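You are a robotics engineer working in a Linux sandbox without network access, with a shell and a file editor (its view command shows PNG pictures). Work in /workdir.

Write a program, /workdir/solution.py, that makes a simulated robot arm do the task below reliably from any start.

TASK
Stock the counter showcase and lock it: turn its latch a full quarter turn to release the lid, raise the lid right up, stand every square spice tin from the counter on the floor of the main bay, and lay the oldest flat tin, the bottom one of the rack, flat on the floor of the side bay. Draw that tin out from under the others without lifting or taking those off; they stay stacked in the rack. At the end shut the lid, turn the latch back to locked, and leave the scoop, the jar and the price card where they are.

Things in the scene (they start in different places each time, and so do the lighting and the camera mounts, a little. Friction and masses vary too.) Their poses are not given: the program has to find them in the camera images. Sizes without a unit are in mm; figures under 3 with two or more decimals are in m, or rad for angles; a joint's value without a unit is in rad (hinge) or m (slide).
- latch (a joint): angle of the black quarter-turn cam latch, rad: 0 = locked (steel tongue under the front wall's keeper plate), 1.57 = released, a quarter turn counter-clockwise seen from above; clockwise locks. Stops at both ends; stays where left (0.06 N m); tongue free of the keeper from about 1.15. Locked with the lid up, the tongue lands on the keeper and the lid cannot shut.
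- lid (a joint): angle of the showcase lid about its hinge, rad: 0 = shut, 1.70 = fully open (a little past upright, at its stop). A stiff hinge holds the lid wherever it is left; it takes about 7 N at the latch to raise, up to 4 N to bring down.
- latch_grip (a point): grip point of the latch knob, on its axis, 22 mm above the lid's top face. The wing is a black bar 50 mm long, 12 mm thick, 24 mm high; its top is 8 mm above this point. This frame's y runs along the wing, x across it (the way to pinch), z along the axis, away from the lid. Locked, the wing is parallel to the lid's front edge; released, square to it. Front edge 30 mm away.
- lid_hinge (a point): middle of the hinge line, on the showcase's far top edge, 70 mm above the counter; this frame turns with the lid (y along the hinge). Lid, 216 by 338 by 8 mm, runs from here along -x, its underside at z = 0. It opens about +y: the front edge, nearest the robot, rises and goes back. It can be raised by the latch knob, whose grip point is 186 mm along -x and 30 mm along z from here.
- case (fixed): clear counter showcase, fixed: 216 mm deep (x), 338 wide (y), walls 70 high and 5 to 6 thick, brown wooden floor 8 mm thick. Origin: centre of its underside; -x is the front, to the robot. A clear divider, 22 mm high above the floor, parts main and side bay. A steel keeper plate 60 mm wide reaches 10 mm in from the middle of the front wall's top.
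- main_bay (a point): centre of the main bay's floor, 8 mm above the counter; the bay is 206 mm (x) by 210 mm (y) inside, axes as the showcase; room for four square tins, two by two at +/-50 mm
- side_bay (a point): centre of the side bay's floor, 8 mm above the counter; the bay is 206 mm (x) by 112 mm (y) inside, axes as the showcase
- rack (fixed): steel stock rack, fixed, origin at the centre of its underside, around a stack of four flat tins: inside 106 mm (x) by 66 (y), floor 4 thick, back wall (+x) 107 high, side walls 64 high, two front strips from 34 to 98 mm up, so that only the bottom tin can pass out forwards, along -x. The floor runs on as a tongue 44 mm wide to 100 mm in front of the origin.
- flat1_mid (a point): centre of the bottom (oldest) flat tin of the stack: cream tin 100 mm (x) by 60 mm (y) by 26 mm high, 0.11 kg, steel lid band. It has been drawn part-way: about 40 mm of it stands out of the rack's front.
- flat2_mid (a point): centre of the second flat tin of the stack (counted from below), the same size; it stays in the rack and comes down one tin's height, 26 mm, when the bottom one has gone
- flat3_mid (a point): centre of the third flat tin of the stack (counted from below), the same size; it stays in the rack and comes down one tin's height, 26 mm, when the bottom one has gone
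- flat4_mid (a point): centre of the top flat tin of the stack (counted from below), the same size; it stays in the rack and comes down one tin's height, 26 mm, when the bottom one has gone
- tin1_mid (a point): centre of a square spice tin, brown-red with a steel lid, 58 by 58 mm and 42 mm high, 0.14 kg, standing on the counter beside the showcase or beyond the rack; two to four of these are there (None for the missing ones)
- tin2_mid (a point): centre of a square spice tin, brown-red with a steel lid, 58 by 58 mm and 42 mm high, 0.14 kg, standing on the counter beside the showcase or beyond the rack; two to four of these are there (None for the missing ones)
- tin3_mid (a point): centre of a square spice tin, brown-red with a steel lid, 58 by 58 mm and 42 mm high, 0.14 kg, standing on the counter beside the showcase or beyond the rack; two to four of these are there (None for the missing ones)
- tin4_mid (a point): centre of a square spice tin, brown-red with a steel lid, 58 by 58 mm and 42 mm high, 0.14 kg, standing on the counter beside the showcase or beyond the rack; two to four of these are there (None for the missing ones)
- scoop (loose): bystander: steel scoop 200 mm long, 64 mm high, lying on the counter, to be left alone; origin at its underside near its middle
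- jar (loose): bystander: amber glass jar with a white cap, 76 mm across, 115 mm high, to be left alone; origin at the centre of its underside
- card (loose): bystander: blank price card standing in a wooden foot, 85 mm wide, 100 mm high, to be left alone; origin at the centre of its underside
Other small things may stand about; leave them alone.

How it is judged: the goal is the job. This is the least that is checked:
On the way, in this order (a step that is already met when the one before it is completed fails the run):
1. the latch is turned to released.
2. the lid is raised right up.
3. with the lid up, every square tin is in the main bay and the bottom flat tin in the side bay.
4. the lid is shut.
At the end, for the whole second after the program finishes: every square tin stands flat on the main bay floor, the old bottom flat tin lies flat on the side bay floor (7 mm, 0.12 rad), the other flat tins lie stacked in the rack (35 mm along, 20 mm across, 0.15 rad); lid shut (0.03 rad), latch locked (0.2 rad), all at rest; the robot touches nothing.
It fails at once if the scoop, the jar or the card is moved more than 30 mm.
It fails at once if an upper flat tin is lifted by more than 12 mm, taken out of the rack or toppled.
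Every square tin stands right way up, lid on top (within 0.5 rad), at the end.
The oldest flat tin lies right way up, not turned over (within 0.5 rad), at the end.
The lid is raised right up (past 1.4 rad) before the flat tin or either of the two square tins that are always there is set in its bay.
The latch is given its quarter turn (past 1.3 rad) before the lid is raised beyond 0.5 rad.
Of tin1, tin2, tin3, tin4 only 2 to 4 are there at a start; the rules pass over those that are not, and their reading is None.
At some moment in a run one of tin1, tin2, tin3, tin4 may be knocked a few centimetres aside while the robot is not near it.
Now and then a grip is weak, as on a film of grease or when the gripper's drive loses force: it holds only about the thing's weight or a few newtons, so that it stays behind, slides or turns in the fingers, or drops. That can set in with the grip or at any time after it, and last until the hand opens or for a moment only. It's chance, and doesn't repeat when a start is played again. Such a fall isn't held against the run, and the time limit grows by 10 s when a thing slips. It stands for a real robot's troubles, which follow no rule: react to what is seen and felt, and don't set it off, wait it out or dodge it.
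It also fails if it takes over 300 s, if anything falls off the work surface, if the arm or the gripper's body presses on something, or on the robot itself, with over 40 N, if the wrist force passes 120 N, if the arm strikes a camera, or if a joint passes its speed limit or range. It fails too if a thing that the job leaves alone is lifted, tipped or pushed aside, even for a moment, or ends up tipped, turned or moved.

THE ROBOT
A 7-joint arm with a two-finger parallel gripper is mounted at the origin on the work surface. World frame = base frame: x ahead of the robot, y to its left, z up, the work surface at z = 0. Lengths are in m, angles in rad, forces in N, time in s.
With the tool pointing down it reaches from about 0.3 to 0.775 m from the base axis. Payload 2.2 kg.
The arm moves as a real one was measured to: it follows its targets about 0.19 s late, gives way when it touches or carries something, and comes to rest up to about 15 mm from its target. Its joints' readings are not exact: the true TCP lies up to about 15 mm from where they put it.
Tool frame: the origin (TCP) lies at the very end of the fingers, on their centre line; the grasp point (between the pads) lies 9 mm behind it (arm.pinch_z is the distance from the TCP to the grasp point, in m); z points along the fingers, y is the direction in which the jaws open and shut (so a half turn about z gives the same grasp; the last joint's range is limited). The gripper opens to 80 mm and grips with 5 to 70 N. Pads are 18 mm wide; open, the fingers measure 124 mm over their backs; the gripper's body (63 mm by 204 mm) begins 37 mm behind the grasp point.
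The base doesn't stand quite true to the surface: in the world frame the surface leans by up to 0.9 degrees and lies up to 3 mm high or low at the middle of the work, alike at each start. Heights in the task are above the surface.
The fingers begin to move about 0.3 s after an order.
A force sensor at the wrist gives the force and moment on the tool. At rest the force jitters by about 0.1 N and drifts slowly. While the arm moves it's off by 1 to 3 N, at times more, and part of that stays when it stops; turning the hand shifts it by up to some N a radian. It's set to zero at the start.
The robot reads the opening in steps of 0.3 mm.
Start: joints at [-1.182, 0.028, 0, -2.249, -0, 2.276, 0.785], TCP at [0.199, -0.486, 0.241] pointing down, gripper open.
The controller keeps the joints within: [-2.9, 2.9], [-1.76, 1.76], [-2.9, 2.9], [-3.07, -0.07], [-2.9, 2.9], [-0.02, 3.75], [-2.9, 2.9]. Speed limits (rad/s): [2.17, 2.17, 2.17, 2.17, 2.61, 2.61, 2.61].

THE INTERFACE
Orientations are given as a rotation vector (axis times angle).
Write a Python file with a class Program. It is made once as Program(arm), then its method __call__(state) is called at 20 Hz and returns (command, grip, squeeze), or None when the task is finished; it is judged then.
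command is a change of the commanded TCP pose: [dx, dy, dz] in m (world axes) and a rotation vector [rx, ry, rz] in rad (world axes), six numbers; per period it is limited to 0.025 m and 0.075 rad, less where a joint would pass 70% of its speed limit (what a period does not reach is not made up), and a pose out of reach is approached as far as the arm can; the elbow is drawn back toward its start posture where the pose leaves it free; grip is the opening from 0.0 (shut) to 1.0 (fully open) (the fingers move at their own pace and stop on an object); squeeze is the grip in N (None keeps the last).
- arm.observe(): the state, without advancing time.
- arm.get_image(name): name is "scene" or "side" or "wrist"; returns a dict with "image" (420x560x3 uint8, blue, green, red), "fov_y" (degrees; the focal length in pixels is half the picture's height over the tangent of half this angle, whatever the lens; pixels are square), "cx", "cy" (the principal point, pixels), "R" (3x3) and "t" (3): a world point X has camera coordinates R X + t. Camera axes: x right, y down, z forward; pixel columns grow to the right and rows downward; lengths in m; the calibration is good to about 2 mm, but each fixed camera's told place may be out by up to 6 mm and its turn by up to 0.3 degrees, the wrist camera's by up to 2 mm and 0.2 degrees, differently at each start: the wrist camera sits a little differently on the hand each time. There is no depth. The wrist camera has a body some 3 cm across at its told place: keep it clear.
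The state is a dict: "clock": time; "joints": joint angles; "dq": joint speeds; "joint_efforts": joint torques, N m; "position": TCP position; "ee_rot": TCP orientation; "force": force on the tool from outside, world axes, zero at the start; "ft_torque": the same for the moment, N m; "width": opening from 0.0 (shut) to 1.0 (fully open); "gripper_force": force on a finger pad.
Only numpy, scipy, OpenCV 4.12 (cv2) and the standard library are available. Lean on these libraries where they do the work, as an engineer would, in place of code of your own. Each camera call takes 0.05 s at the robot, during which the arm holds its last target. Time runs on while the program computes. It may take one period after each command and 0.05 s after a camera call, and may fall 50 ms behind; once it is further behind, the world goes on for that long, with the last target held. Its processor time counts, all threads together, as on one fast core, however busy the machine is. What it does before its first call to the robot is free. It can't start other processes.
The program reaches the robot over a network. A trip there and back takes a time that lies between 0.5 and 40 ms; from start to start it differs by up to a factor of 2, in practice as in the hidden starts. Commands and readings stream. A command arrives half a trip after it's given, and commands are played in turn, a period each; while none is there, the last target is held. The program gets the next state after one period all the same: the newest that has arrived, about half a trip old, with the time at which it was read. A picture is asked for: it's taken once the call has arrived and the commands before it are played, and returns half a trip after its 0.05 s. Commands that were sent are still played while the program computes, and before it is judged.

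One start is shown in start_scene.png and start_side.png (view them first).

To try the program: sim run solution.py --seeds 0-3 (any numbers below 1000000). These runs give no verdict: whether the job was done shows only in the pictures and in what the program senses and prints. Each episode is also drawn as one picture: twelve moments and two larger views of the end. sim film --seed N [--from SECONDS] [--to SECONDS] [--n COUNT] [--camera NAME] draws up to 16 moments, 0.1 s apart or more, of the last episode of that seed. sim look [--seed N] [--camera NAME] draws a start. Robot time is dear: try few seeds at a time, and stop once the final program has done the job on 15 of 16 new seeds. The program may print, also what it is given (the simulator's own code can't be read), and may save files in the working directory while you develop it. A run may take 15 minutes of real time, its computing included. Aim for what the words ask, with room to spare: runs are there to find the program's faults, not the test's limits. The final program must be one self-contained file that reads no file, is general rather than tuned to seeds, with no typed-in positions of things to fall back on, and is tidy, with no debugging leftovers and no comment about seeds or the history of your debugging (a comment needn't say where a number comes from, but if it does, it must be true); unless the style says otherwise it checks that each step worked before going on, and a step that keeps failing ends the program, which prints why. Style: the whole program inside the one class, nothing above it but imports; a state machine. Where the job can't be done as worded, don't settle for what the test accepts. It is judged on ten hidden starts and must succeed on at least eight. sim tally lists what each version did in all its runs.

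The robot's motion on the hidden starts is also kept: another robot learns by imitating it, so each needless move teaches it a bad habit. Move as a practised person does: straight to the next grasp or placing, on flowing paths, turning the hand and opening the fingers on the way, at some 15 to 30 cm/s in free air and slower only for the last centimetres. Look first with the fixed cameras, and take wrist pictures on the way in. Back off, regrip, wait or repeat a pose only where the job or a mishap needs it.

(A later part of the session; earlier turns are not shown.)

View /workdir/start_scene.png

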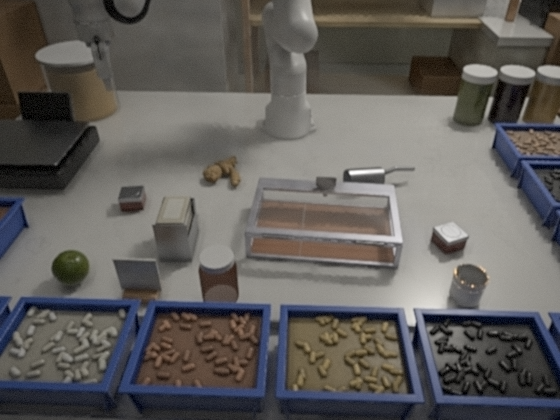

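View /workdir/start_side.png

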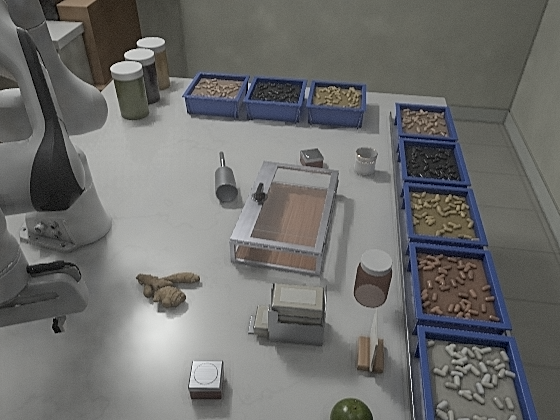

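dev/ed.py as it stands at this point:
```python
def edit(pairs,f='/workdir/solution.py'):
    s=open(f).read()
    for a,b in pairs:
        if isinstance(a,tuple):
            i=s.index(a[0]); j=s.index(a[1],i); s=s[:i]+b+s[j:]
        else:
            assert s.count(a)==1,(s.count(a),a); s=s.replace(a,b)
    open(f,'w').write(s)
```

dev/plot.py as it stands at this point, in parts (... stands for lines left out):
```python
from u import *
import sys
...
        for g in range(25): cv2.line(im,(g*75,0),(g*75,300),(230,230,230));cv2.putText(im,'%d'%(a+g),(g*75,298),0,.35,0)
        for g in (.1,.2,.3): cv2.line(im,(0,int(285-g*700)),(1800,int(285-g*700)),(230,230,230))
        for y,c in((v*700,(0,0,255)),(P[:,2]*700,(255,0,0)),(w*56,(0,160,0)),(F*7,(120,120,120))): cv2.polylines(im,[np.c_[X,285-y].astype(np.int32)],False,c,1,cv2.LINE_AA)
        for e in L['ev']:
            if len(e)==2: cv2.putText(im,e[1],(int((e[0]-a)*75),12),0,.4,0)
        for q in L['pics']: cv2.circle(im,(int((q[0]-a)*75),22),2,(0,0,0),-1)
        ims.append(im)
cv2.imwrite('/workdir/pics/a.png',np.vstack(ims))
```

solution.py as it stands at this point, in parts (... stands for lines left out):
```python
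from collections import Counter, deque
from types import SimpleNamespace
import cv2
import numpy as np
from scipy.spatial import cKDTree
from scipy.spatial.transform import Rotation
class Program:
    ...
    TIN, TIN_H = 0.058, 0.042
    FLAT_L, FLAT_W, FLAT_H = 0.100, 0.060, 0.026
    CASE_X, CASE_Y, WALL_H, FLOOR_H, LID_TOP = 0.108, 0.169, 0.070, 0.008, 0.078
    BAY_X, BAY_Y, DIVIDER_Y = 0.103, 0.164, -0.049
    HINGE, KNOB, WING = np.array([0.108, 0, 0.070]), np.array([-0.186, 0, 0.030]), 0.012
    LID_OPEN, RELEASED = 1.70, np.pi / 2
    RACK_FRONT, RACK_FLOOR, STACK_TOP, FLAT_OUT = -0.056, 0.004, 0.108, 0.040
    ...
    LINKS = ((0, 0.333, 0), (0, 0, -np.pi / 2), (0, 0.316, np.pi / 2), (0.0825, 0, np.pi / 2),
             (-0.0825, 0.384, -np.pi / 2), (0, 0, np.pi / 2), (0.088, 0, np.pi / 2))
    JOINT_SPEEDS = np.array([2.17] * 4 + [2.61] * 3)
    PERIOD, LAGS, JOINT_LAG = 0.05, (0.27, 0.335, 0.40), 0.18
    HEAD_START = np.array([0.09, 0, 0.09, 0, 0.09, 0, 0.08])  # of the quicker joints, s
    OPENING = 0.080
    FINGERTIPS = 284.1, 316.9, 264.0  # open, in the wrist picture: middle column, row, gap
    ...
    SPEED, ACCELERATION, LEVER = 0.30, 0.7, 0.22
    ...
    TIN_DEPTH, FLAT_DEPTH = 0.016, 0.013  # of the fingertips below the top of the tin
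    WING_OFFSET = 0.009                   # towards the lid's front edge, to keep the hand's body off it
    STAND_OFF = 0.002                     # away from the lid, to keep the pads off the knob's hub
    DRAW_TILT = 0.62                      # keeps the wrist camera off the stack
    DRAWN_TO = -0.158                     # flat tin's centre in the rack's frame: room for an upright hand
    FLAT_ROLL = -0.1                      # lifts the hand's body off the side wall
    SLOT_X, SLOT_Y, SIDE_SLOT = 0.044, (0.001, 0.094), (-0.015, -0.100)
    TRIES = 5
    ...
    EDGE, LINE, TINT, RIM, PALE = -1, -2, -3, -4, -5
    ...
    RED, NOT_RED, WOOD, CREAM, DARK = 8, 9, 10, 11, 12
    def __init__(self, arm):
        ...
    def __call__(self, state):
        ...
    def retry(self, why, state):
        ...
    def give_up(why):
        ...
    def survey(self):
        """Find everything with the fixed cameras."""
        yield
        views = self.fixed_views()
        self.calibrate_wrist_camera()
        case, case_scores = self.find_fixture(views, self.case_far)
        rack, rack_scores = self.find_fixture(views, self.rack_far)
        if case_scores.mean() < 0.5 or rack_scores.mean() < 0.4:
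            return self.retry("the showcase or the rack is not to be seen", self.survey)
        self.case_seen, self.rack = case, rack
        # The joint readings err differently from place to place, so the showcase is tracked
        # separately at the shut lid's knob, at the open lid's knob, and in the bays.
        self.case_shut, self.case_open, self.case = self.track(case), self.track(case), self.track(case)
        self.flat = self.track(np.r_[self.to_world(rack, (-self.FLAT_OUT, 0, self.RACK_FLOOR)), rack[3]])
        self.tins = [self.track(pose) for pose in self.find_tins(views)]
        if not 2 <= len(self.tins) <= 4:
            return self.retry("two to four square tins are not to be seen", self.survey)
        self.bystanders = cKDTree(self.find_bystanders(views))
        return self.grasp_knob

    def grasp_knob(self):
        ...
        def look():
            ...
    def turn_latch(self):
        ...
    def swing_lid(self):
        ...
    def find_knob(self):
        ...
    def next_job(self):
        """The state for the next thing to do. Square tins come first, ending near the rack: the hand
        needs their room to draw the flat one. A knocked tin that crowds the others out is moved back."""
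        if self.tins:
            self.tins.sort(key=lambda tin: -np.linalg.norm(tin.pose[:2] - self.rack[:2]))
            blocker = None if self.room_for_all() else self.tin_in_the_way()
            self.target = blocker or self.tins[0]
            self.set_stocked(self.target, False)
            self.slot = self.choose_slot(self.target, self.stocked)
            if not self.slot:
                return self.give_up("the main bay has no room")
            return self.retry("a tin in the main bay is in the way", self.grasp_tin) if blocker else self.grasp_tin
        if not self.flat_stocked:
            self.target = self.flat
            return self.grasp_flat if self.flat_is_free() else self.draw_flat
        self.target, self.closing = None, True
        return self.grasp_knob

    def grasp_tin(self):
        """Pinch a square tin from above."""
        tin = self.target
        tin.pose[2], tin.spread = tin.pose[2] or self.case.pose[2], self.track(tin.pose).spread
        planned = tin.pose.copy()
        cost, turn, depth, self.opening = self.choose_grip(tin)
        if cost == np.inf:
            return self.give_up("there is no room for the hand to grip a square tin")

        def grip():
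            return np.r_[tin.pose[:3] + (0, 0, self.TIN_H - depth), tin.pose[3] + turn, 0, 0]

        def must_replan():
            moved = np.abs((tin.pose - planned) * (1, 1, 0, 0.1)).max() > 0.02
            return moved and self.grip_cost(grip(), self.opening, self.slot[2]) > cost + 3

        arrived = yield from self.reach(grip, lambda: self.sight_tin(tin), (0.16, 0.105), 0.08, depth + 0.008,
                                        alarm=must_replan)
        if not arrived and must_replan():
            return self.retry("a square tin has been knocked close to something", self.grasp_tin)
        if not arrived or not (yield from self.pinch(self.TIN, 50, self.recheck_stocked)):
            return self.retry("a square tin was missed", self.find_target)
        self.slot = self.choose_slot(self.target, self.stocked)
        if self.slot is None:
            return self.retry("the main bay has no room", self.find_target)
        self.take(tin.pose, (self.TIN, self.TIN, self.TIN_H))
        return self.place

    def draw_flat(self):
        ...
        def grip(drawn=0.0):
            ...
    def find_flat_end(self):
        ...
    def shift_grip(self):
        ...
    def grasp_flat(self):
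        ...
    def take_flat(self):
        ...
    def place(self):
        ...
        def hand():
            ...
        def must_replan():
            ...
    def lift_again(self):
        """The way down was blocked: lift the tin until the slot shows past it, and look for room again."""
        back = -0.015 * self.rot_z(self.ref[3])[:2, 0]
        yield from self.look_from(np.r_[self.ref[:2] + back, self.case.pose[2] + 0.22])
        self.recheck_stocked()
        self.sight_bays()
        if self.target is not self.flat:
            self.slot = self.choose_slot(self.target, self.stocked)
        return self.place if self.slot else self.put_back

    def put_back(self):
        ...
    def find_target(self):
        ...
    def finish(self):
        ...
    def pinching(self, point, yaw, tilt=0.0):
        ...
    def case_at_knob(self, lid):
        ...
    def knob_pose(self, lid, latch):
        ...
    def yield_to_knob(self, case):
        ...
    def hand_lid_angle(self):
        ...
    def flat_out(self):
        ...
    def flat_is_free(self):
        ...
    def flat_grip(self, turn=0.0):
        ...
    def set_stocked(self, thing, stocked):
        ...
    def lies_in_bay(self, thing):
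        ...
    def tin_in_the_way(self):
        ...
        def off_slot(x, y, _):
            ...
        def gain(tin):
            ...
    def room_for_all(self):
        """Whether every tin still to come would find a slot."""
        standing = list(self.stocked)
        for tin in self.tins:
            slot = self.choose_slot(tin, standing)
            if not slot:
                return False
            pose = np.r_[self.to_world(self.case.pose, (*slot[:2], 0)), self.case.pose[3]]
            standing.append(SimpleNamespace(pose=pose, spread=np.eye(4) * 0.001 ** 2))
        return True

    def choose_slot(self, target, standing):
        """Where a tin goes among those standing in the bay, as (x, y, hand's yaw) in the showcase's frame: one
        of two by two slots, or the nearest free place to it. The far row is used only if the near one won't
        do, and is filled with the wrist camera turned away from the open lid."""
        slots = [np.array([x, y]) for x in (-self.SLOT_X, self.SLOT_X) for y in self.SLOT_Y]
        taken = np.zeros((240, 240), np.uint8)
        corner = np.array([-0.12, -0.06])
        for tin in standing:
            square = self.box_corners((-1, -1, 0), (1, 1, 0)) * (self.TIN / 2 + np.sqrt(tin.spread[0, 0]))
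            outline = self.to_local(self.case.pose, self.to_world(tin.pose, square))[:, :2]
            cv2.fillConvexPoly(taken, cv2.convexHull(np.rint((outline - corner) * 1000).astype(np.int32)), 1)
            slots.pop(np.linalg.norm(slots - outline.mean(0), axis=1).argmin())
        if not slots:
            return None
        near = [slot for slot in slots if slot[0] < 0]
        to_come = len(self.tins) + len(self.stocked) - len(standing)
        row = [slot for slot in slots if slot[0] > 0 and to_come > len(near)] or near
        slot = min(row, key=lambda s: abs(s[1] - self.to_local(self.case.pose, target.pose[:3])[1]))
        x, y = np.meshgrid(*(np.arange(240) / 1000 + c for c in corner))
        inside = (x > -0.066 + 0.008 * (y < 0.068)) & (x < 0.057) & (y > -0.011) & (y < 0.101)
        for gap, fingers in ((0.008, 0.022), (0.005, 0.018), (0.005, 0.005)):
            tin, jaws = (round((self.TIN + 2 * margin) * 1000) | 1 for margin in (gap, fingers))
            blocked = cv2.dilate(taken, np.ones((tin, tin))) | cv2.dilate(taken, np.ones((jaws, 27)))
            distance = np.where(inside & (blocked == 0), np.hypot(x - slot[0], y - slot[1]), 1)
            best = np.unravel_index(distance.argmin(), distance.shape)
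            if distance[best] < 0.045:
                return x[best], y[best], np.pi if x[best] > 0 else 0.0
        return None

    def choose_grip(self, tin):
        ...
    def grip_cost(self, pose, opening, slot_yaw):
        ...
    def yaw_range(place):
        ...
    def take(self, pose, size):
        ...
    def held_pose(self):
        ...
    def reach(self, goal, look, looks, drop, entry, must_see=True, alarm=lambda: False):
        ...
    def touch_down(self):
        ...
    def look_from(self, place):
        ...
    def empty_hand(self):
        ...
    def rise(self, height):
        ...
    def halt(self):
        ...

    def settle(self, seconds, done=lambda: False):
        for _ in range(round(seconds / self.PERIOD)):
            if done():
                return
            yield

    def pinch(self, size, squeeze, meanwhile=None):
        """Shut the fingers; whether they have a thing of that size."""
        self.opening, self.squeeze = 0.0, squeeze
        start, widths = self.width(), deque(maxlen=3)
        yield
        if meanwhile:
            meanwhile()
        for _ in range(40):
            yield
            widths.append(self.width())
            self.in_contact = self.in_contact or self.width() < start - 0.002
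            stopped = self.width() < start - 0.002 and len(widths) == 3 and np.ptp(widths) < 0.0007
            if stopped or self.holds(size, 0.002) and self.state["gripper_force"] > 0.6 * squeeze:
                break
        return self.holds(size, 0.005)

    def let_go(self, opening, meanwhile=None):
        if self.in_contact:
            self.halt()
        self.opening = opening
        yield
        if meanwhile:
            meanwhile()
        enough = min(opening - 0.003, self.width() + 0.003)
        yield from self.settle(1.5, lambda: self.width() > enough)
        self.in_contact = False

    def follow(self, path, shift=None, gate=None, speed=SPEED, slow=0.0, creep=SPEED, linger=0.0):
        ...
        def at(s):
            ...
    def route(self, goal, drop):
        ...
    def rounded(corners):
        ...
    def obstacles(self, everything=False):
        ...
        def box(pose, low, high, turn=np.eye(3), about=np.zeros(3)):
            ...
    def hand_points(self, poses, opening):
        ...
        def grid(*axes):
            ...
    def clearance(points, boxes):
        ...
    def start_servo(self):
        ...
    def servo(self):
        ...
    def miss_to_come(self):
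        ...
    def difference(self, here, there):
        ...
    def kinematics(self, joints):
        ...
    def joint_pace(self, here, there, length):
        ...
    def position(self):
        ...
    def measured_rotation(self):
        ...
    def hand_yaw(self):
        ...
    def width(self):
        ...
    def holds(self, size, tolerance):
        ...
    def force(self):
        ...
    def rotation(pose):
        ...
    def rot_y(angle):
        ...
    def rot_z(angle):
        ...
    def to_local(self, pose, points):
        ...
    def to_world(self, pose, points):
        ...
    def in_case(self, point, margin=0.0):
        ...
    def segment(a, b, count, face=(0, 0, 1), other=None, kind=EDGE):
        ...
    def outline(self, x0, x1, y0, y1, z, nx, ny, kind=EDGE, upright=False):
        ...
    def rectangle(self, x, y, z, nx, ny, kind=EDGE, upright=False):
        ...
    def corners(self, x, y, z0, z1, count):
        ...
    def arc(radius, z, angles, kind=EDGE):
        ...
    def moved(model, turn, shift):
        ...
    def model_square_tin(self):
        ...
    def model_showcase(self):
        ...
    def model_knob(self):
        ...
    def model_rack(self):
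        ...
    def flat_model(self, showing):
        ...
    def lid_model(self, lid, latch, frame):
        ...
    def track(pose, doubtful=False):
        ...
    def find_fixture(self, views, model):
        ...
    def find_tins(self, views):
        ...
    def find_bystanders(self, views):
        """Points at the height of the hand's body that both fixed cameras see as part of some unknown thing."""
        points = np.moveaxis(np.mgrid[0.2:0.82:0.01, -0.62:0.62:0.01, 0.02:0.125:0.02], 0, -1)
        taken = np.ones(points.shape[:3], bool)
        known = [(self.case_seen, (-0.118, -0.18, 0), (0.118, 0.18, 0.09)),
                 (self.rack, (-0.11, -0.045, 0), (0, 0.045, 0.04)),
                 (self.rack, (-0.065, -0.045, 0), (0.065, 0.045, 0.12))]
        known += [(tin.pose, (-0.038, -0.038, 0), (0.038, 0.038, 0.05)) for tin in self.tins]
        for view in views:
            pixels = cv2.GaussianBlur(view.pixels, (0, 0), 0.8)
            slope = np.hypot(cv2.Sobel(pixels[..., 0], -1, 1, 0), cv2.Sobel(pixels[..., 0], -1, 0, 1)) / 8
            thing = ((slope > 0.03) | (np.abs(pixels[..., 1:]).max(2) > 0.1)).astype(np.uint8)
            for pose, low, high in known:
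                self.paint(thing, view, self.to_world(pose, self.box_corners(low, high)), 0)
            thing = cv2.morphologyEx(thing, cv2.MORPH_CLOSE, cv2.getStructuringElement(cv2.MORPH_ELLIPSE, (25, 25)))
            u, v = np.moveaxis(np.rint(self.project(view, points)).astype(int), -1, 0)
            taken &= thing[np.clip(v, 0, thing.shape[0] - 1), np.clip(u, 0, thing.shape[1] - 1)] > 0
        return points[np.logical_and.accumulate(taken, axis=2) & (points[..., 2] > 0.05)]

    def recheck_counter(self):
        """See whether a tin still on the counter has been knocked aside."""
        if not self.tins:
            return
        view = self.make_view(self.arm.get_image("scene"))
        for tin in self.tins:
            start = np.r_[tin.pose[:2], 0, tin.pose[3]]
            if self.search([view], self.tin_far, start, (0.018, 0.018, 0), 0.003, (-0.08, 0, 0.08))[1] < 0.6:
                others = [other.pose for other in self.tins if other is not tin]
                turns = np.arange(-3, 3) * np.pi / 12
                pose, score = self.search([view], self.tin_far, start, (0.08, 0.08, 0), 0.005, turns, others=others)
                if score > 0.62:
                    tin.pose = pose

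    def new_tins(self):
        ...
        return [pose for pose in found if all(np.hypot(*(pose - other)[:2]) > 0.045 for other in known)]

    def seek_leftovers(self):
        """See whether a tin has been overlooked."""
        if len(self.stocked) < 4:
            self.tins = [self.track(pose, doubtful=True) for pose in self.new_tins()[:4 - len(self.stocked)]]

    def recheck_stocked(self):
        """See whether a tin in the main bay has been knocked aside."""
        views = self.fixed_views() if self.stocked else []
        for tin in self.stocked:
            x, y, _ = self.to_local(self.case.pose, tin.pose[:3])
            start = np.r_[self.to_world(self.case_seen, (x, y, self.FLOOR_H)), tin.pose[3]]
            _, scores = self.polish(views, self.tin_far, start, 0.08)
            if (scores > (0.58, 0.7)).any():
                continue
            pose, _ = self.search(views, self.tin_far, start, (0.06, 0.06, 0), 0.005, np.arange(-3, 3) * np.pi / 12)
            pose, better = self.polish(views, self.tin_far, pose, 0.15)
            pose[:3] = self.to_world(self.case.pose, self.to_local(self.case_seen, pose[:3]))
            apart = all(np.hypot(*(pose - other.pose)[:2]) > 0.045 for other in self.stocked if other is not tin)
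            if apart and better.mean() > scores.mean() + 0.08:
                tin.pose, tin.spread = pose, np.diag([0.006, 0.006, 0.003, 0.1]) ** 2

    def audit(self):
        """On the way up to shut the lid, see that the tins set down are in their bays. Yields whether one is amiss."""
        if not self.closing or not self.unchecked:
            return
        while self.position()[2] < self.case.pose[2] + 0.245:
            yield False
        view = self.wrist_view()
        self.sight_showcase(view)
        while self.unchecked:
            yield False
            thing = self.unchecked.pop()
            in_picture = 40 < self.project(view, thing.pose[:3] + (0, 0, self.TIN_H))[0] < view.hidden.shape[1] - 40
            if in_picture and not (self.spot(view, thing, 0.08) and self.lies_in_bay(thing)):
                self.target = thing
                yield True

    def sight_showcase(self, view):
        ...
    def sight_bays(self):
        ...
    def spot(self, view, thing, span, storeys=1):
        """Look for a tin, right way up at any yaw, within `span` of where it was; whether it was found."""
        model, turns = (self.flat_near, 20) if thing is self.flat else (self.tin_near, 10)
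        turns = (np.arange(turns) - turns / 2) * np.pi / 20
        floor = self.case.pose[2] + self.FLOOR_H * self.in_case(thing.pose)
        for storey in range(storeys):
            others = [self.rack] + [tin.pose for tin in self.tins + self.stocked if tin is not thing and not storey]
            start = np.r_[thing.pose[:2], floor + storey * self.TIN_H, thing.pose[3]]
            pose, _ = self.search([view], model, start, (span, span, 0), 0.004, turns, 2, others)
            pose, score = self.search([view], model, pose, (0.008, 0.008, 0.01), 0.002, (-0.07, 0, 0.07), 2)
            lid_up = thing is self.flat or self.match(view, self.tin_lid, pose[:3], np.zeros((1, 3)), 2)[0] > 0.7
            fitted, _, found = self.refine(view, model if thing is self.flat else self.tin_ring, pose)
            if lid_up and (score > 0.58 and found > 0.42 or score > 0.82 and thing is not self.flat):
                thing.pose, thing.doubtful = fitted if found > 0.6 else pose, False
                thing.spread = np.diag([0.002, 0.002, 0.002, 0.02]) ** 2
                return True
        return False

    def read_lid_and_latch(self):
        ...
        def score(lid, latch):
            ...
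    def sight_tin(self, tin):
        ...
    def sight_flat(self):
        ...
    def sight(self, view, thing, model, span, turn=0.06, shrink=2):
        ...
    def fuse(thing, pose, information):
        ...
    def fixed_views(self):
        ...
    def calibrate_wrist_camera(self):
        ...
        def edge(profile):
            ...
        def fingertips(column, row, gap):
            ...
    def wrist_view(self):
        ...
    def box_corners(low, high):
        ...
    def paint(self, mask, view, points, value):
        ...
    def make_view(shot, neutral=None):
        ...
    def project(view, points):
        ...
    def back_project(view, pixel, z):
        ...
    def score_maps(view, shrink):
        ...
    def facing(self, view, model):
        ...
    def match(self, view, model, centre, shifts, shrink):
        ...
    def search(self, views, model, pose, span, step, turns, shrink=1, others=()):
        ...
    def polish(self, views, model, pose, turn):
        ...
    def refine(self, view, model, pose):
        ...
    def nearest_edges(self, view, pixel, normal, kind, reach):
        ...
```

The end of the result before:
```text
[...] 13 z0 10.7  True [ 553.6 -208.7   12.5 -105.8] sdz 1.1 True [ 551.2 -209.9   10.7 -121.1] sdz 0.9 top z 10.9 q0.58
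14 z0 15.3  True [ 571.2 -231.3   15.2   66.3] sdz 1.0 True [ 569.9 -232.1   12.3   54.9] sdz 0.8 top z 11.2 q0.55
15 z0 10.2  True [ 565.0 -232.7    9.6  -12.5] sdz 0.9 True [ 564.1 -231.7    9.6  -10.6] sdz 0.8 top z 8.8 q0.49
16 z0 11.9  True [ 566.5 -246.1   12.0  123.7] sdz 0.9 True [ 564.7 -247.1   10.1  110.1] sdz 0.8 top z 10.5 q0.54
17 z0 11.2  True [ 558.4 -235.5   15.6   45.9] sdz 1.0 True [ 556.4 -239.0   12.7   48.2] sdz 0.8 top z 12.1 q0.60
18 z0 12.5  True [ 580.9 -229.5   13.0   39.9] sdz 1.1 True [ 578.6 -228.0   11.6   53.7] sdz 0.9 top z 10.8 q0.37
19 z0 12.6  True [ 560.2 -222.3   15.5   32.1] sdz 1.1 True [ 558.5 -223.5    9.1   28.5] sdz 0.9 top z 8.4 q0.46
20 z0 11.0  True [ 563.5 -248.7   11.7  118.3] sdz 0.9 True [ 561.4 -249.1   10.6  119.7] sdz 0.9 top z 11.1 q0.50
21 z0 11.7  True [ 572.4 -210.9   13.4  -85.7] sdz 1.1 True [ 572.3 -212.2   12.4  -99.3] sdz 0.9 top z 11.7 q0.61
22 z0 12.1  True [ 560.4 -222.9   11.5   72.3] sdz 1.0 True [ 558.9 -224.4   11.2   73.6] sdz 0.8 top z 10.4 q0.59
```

```bash
cd /workdir; md5sum solution.py; sim run solution.py --seeds 100-103
```

```text
cdb35c11b9256a2b5abea506504fd789  solution.py
seed 100: ran (48.23 s, 0.22 s of it while the program computed)
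  peaks (forces smoothed over 0.04 s; joint_speed as a share of its limit): {'wrist_N': 18.19, 'joint_speed': 0.6}
  printed:
    The showcase is stocked and locked.
seed 101: ran (50.32 s, 0.31 s of it while the program computed)
  peaks (forces smoothed over 0.04 s; joint_speed as a share of its limit): {'wrist_N': 18.21, 'joint_speed': 0.62}
  printed:
    The showcase is stocked and locked.
seed 102: ran (47.37 s, 0.28 s of it while the program computed)
  peaks (forces smoothed over 0.04 s; joint_speed as a share of its limit): {'wrist_N': 20.11, 'joint_speed': 0.57}
  printed:
    The showcase is stocked and locked.
seed 103: ran (57.62 s, 0.25 s of it while the program computed)
  peaks (forces smoothed over 0.04 s; joint_speed as a share of its limit): {'wrist_N': 19.08, 'joint_speed': 0.58}
  printed:
    The showcase is stocked and locked.
seed 100 drawn, picture: /workdir/pics/film_57_100.png
seed 101 drawn, picture: /workdir/pics/film_57_101.png
seed 102 drawn, picture: /workdir/pics/film_57_102.png
seed 103 drawn, picture: /workdir/pics/film_57_103.png
4 run
```

```bash
cd /workdir; sim run solution.py --seeds 104-107; cat > dev/ends.py <<'E'
import cv2,sys,glob,numpy as np,os
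ims=[]
for s in sys.argv[1:]:
    f=max(glob.glob('/workdir/pics/film_*_%s.png'%s),key=os.path.getmtime);im=cv2.imread(f)
    a=cv2.resize(im[:225,:300],(600,450));b=np.hstack([a,im[675:]]);b=cv2.convertScaleAbs(b,alpha=1.2);cv2.putText(b,s,(10,60),0,1,(0,255,255),2);ims.append(b)
cv2.imwrite('/workdir/pics/a.png',np.vstack(ims))
E
python3 dev/ends.py 100 101 102 103; cp pics/a.png pics/b.png; python3 dev/ends.py 104 105 106 107
```

View /workdir/pics/b.png

View /workdir/pics/a.png

```text
seed 104: ran (49.66 s, 0.26 s of it while the program computed)
  peaks (forces smoothed over 0.04 s; joint_speed as a share of its limit): {'wrist_N': 17.61, 'joint_speed': 0.58}
  printed:
    30.2 s: a tin slipped from the fingers; trying again.
    34.1 s: a tin slipped from the fingers; trying again.
    46.6 s: the main bay has no room; trying again.
    48.3 s: a tin in the main bay is in the way; trying again.
    Giving up: there is no room for the hand to grip a square tin.
seed 105: ran (58.91 s, 0.25 s of it while the program computed)
  peaks (forces smoothed over 0.04 s; joint_speed as a share of its limit): {'wrist_N': 19.23, 'joint_speed': 0.6}
  printed:
    The showcase is stocked and locked.
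seed 106: ran (66.22 s, 0.27 s of it while the program computed)
  peaks (forces smoothed over 0.04 s; joint_speed as a share of its limit): {'wrist_N': 19.82, 'joint_speed': 0.58}
  printed:
    The showcase is stocked and locked.
seed 107: ran (65.48 s, 0.35 s of it while the program computed)
  peaks (forces smoothed over 0.04 s; joint_speed as a share of its limit): {'wrist_N': 18.84, 'joint_speed': 0.58}
  printed:
    The showcase is stocked and locked.
seed 104 drawn, picture: /workdir/pics/film_61_104.png
seed 105 drawn, picture: /workdir/pics/film_61_105.png
seed 106 drawn, picture: /workdir/pics/film_61_106.png
seed 107 drawn, picture: /workdir/pics/film_61_107.png
4 run
```

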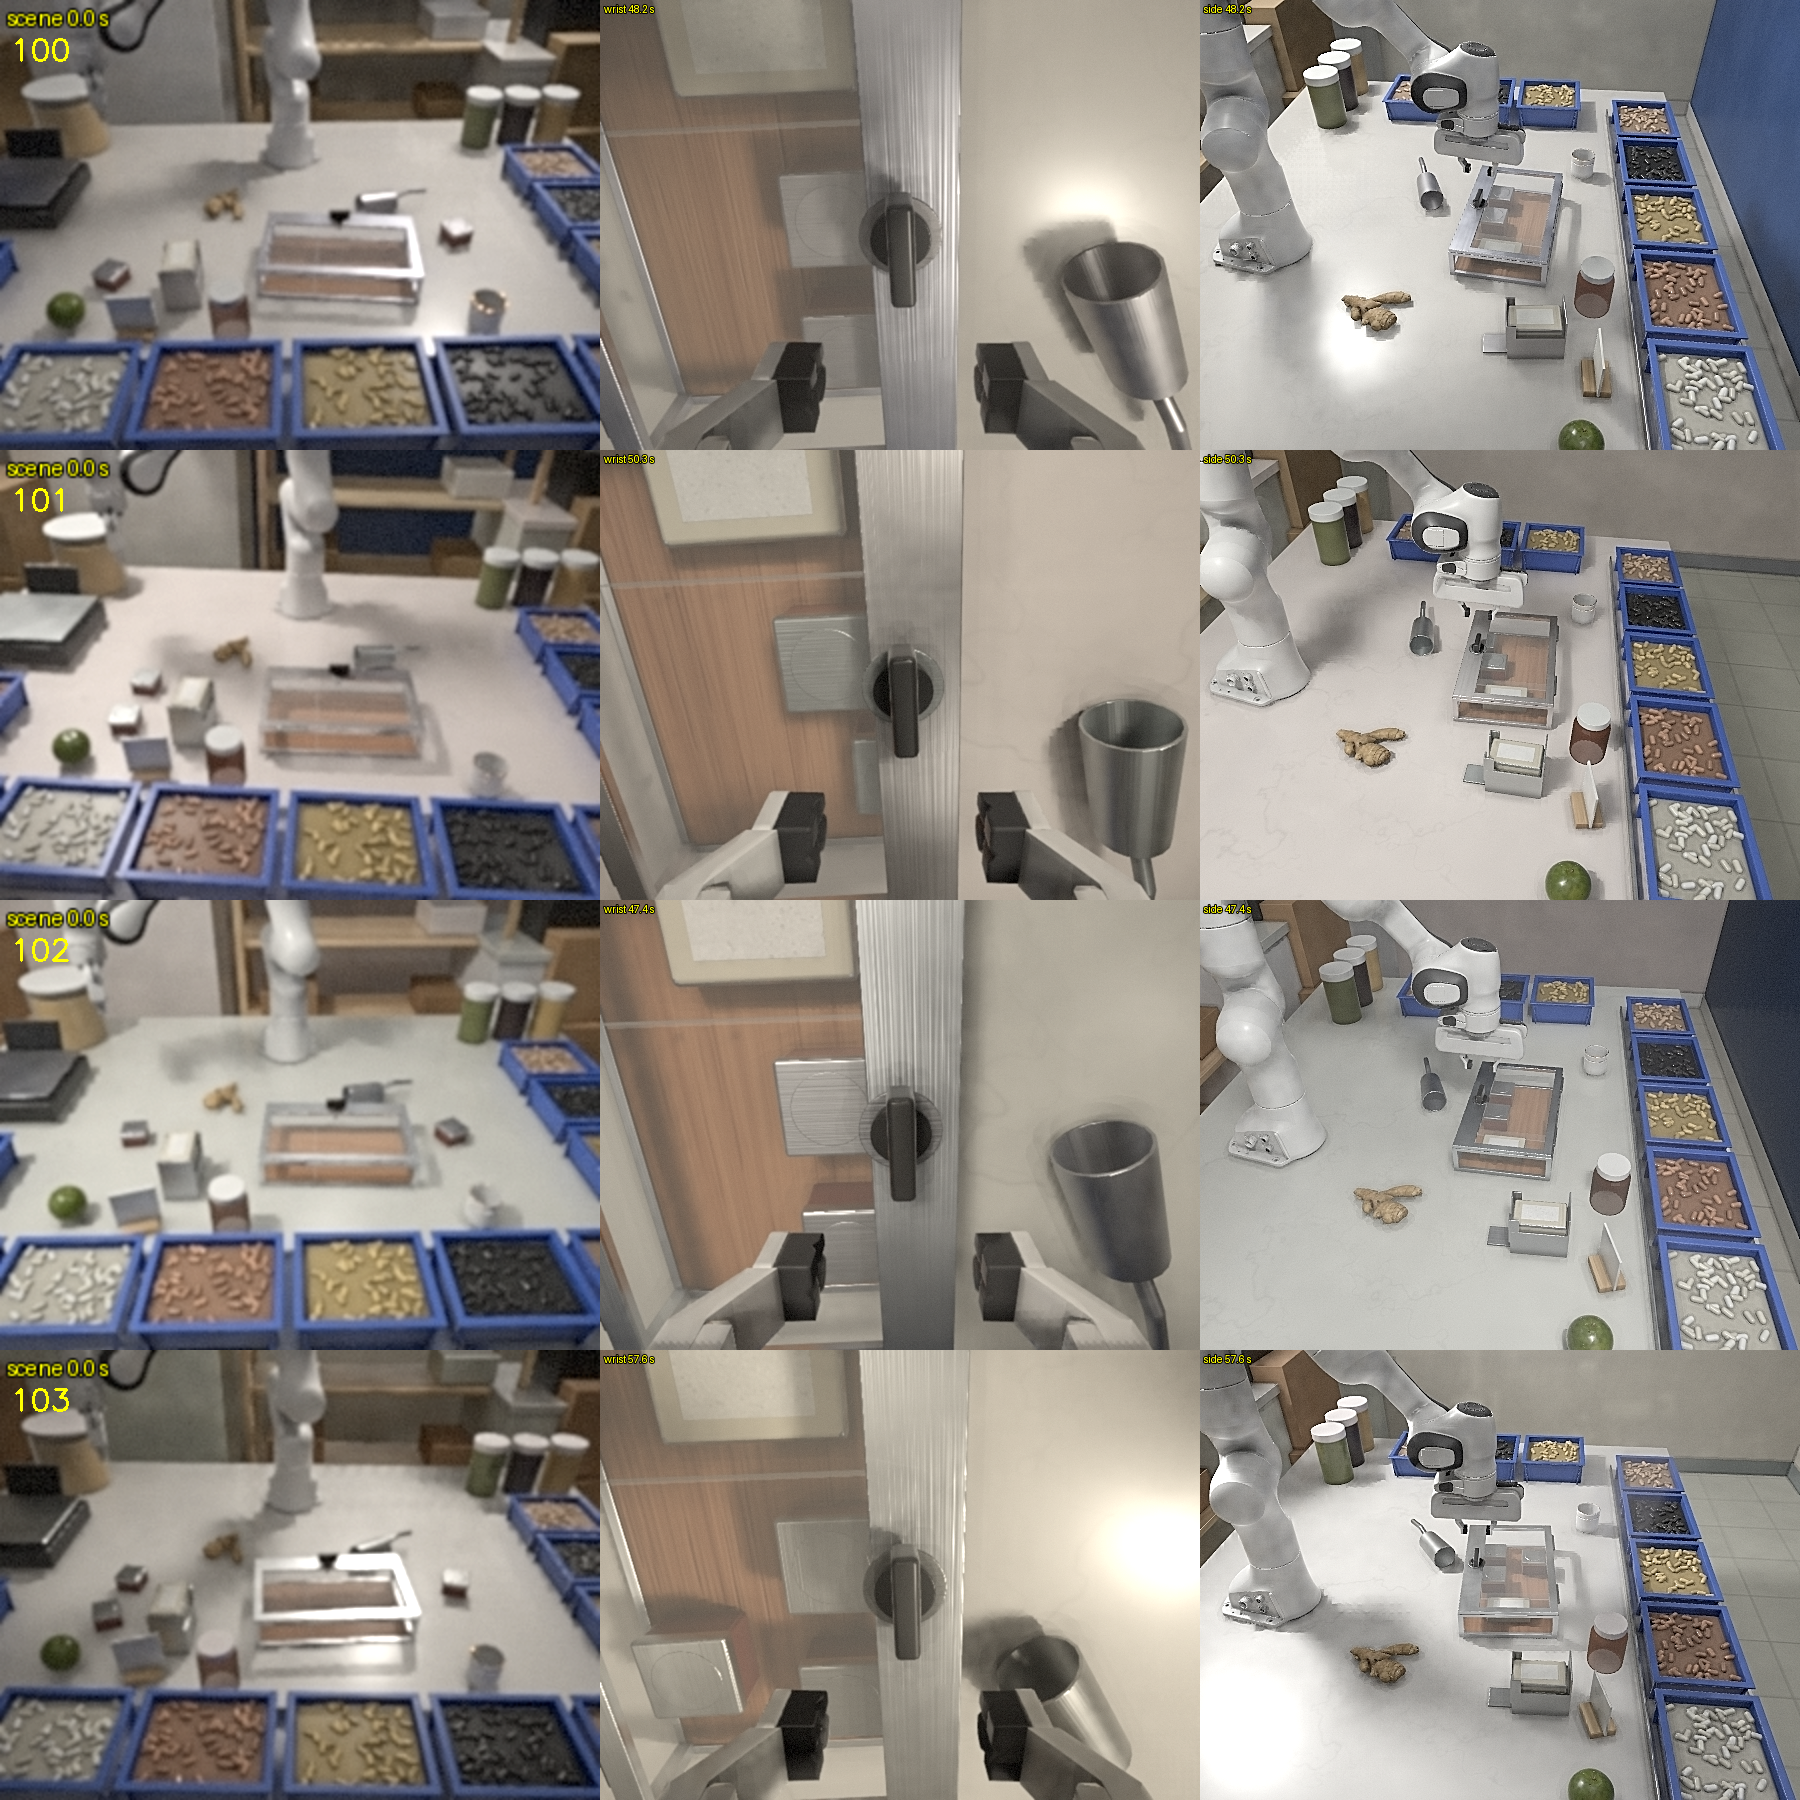

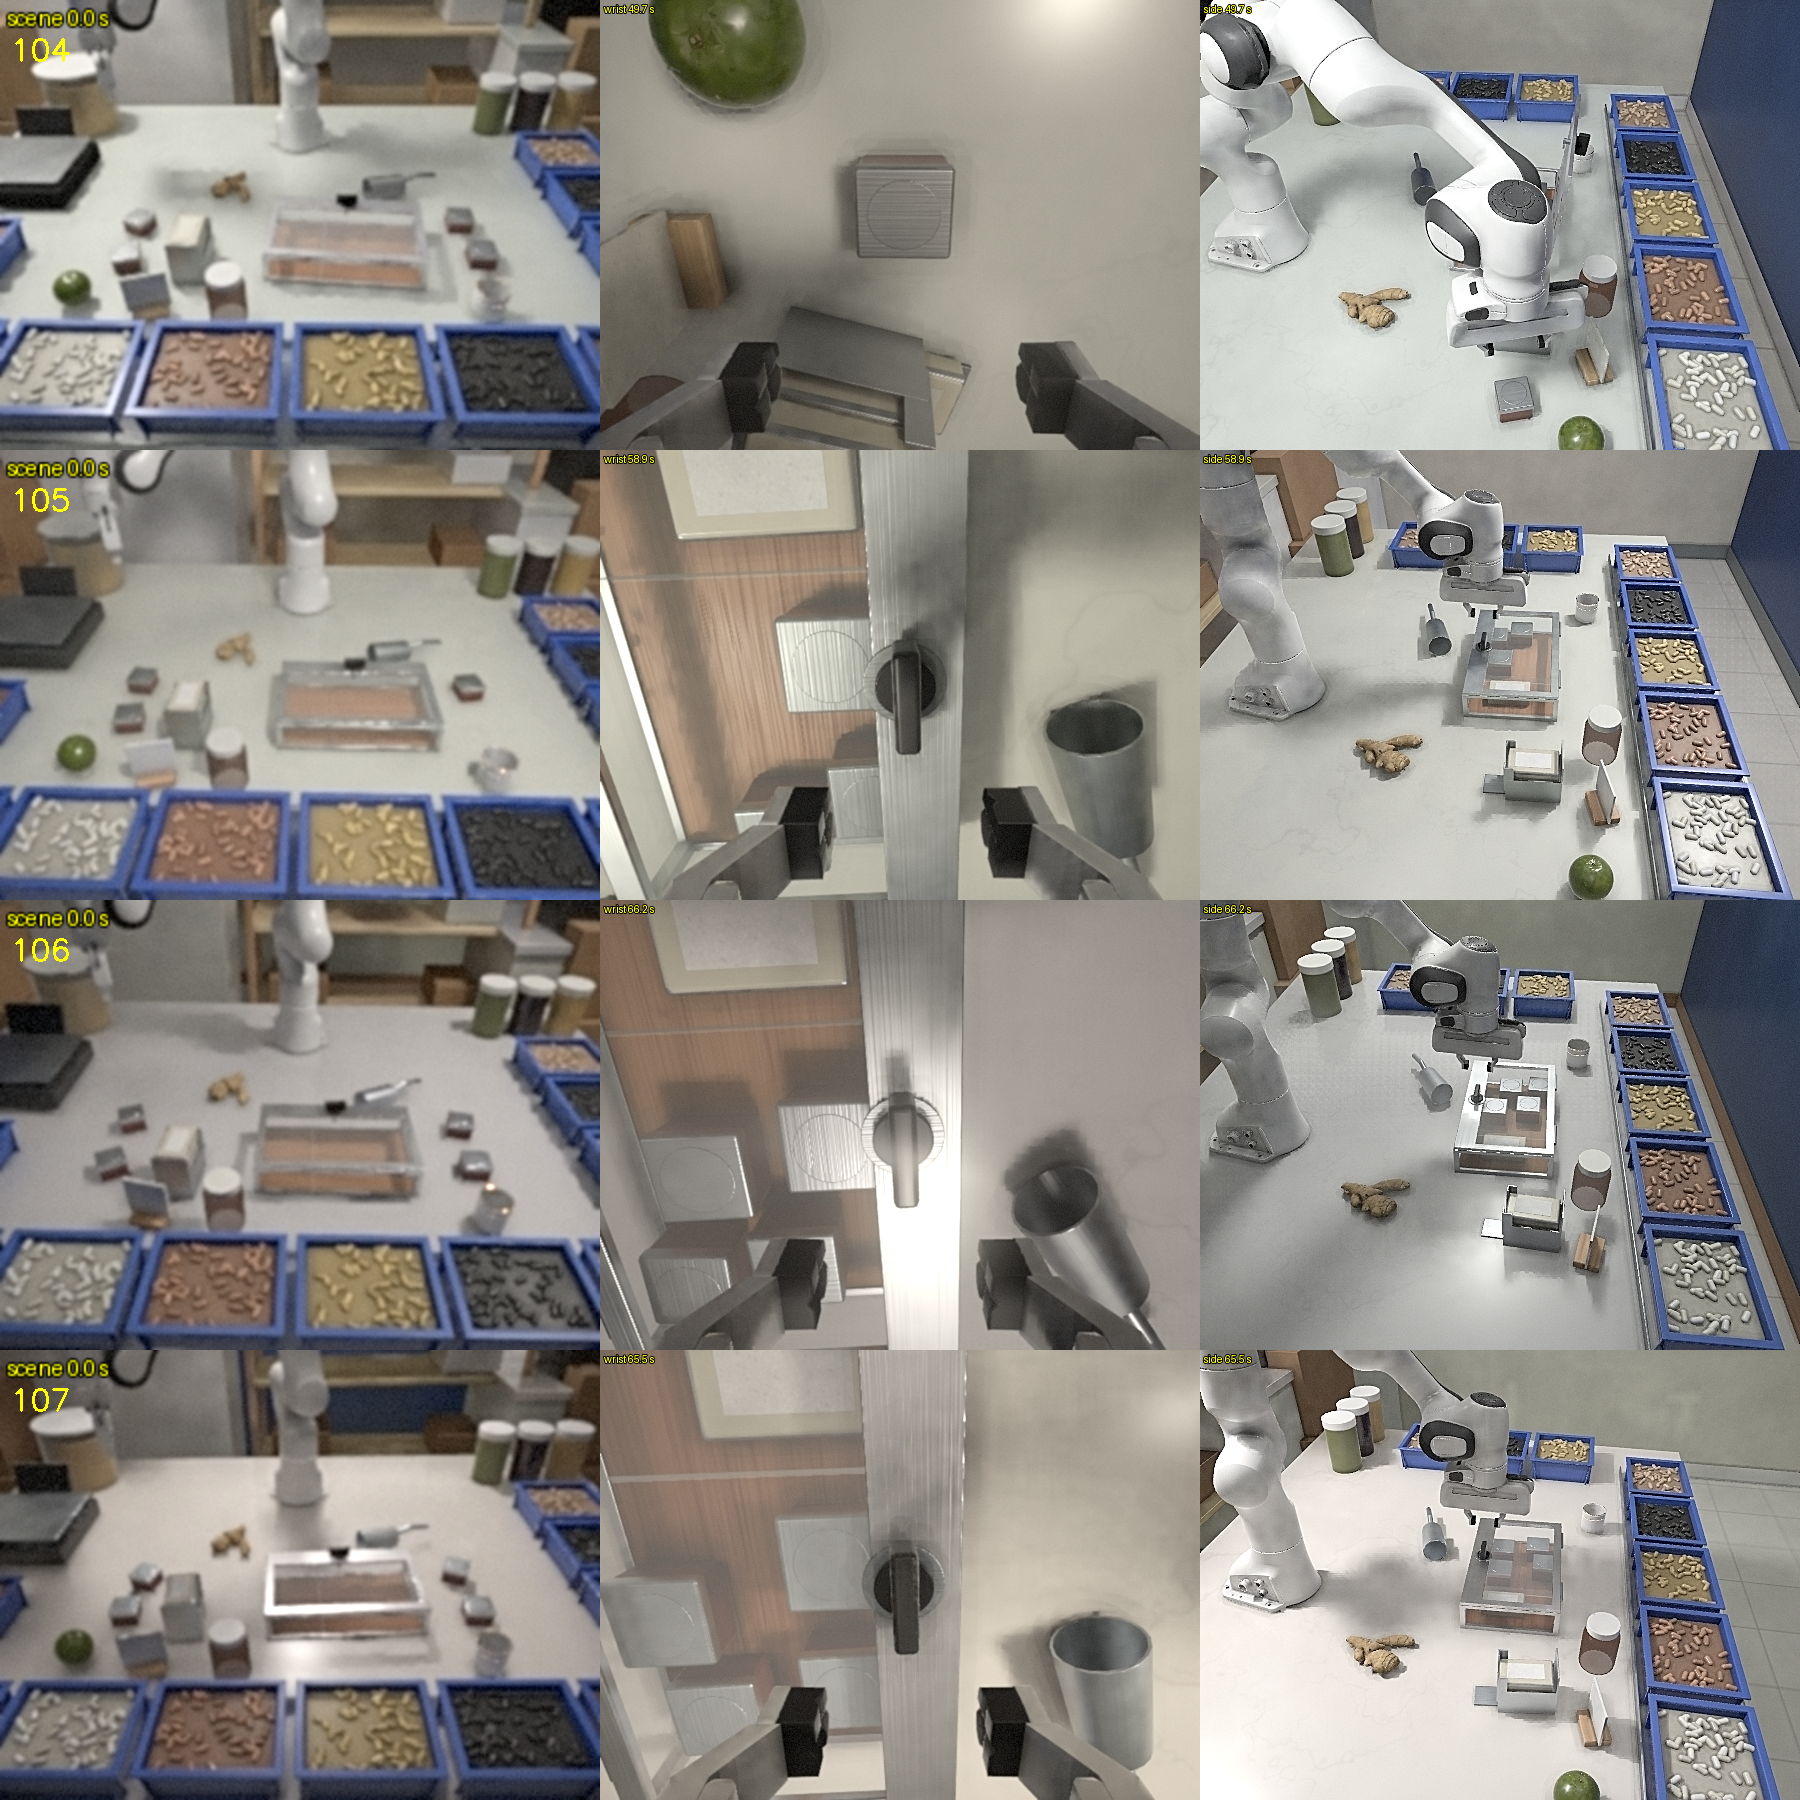

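```bash
cd /workdir; sim film --seed 104 --from 28.5 --to 48 --n 16 --camera wrist; sim film --seed 104 --from 41 --to 47.5 --n 6 --camera scene
```

```text
picture: /workdir/pics/part_1_104.png
picture: /workdir/pics/part_2_104.png
```

View /workdir/pics/part_1_104.png

View /workdir/pics/part_2_104.png

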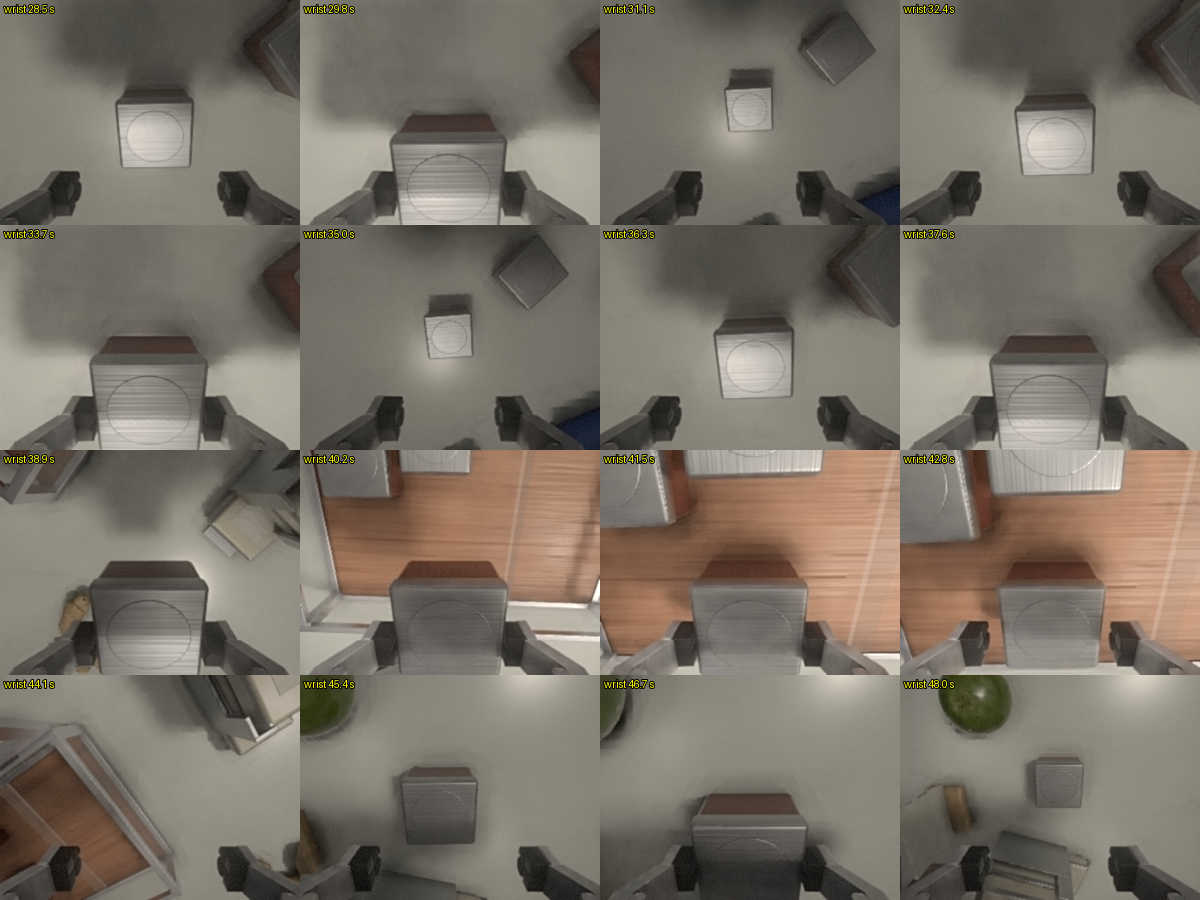

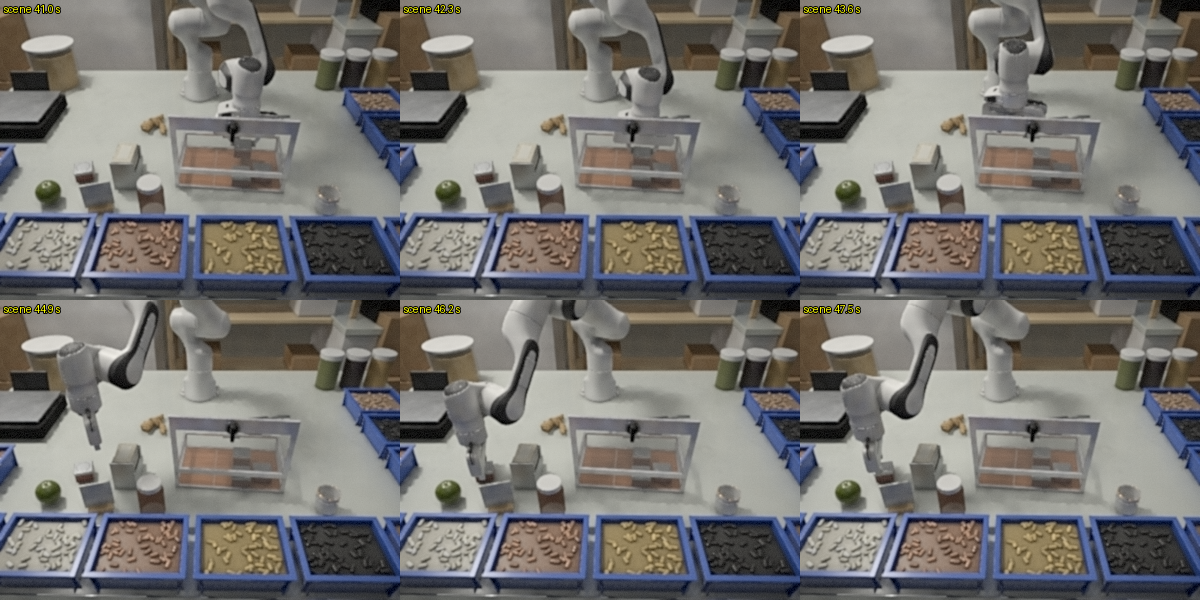

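```bash
cd /workdir/dev; cat > e21.py <<'E'
from ed import edit
edit([
(("    def recheck_stocked(self):","    def audit(self):"),""),
("self.pinch(self.TIN, 50, self.recheck_stocked)","self.pinch(self.TIN, 50)"),
("""        self.slot = self.choose_slot(self.target, self.stocked)
        if self.slot is None:
            return self.retry("the main bay has no room", self.find_target)
""",""),
("        self.recheck_stocked()\n",""),
("""        self.sight_bays()
        if self.target is not self.flat:
            self.slot = self.choose_slot(self.target, self.stocked)
""","""        self.sight_bays()
"""),
("def pinch(self, size, squeeze, meanwhile=None):","def pinch(self, size, squeeze):"),
("""        yield
        if meanwhile:
            meanwhile()
        for _ in range(40):""","""        for _ in range(40):"""),
("""        self.case_seen, self.rack = case, rack
""","""        self.rack = rack
"""),
("self.find_bystanders(views))","self.find_bystanders(views))"),
("(self.case_seen, (-0.118","(self.case.pose, (-0.118"),
("""    def let_go(self, opening, meanwhile=None):
""","""    def let_go(self, opening, meanwhile=None):
        \"\"\"Open the fingers; meanwhile() makes use of the time they take to start.\"\"\"
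"""),
("""            square = self.box_corners((-1, -1, 0), (1, 1, 0)) * (self.TIN / 2 + np.sqrt(tin.spread[0, 0]))
""",""),
("""        for tin in standing:
""","""        square = self.box_corners((-1, -1, 0), (1, 1, 0)) * (self.TIN / 2 + 0.001)
        for tin in standing:
"""),
("""            pose = np.r_[self.to_world(self.case.pose, (*slot[:2], 0)), self.case.pose[3]]
            standing.append(SimpleNamespace(pose=pose, spread=np.eye(4) * 0.001 ** 2))
""","""            standing.append(self.track(np.r_[self.to_world(self.case.pose, (*slot[:2], 0)), self.case.pose[3]]))
"""),
("""        thing.spread = np.diag([0.002, 0.002, 0.002, 0.02]) ** 2
        ""","""""") if False else ("""                thing.spread = np.diag([0.002, 0.002, 0.002, 0.02]) ** 2
""",""),
])
s=open('/workdir/dev/tail.py').read();i=s.index("    def recheck_stocked");j=s.index("    def recheck_counter");open('/workdir/dev/tail.py','w').write(s[:i]+s[j:])
E
python3 e21.py; grep -n "case_seen\|recheck_stocked\|\.spread" ../solution.py; sed -n '/    def sight_bays/,/    def read_lid/p;/    def pinch(/,/    def follow/p' ../solution.py
```

```text
221:        tin.pose[2], tin.spread = tin.pose[2] or self.case.pose[2], self.track(tin.pose).spread
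252:        self.flat.spread = np.diag([0.012, 0.012, 0.003, 0.02]) ** 2
269:        self.flat.spread += np.diag([0.01, 0.005, 0.005, 0.05]) ** 2
281:        self.flat.spread = np.diag([0.06, 0.02, 0.003, 0.06]) ** 2
294:        self.opening, self.flat.spread = 0.074, self.track(self.flat.pose).spread
1085:        was, self.case.spread = self.case.pose, np.diag([0.007, 0.007, 0.001, 0.003]) ** 2
1146:            tin.spread = np.diag([0.05, 0.05, 0.008, 0.8]) ** 2
1163:                self.fuse(self.flat, top.pose - above, np.diag([0, 0, 1 / top.spread[2, 2], 0]))
1179:        spread = thing.spread + np.diag([0.0015, 0.0015, 0.0012, 0.004]) ** 2
1182:        thing.pose, thing.spread = thing.pose + gain @ (pose - thing.pose), spread - gain @ spread
    def pinch(self, size, squeeze):
        """Shut the fingers; whether they have a thing of that size."""
        self.opening, self.squeeze = 0.0, squeeze
        start, widths = self.width(), deque(maxlen=3)
        for _ in range(40):
            yield
            widths.append(self.width())
            self.in_contact = self.in_contact or self.width() < start - 0.002
            stopped = self.width() < start - 0.002 and len(widths) == 3 and np.ptp(widths) < 0.0007
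            if stopped or self.holds(size, 0.002) and self.state["gripper_force"] > 0.6 * squeeze:
                break
        return self.holds(size, 0.005)

    def let_go(self, opening, meanwhile=None):
        """Open the fingers; meanwhile() makes use of the time they take to start."""
        if self.in_contact:
            self.halt()
        self.opening = opening
        yield
        if meanwhile:
            meanwhile()
        enough = min(opening - 0.003, self.width() + 0.003)
        yield from self.settle(1.5, lambda: self.width() > enough)
        self.in_contact = False

    def follow(self, path, shift=None, gate=None, speed=SPEED, slow=0.0, creep=SPEED, linger=0.0):
    def sight_bays(self):
        """See where the slot is, and move it if a tin in the main bay has been knocked aside."""
        view = self.wrist_view()
        seen = self.sight_showcase(view)
        for tin in self.stocked if self.target is not self.flat else ():
            _, score = self.search([view], self.tin_near, tin.pose, (0.006, 0.006, 0.004), 0.002, [0], 2)
            if score < 0.6 and self.spot(view, tin, 0.07):
                self.slot = self.choose_slot(self.target, self.stocked)
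        return seen

    def spot(self, view, thing, span, storeys=1):
        """Look for a tin, right way up at any yaw, within `span` of where it was; whether it was found."""
        model, turns = (self.flat_near, 20) if thing is self.flat else (self.tin_near, 10)
        turns = (np.arange(turns) - turns / 2) * np.pi / 20
        floor = self.case.pose[2] + self.FLOOR_H * self.in_case(thing.pose)
        for storey in range(storeys):
            others = [self.rack] + [tin.pose for tin in self.tins + self.stocked if tin is not thing and not storey]
            start = np.r_[thing.pose[:2], floor + storey * self.TIN_H, thing.pose[3]]
            pose, _ = self.search([view], model, start, (span, span, 0), 0.004, turns, 2, others)
            pose, score = self.search([view], model, pose, (0.008, 0.008, 0.01), 0.002, (-0.07, 0, 0.07), 2)
            lid_up = thing is self.flat or self.match(view, self.tin_lid, pose[:3], np.zeros((1, 3)), 2)[0] > 0.7
            fitted, _, found = self.refine(view, model if thing is self.flat else self.tin_ring, pose)
            if lid_up and (score > 0.58 and found > 0.42 or score > 0.82 and thing is not self.flat):
                thing.pose, thing.doubtful = fitted if found > 0.6 else pose, False
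                return True
        return False

    def read_lid_and_latch(self):
```

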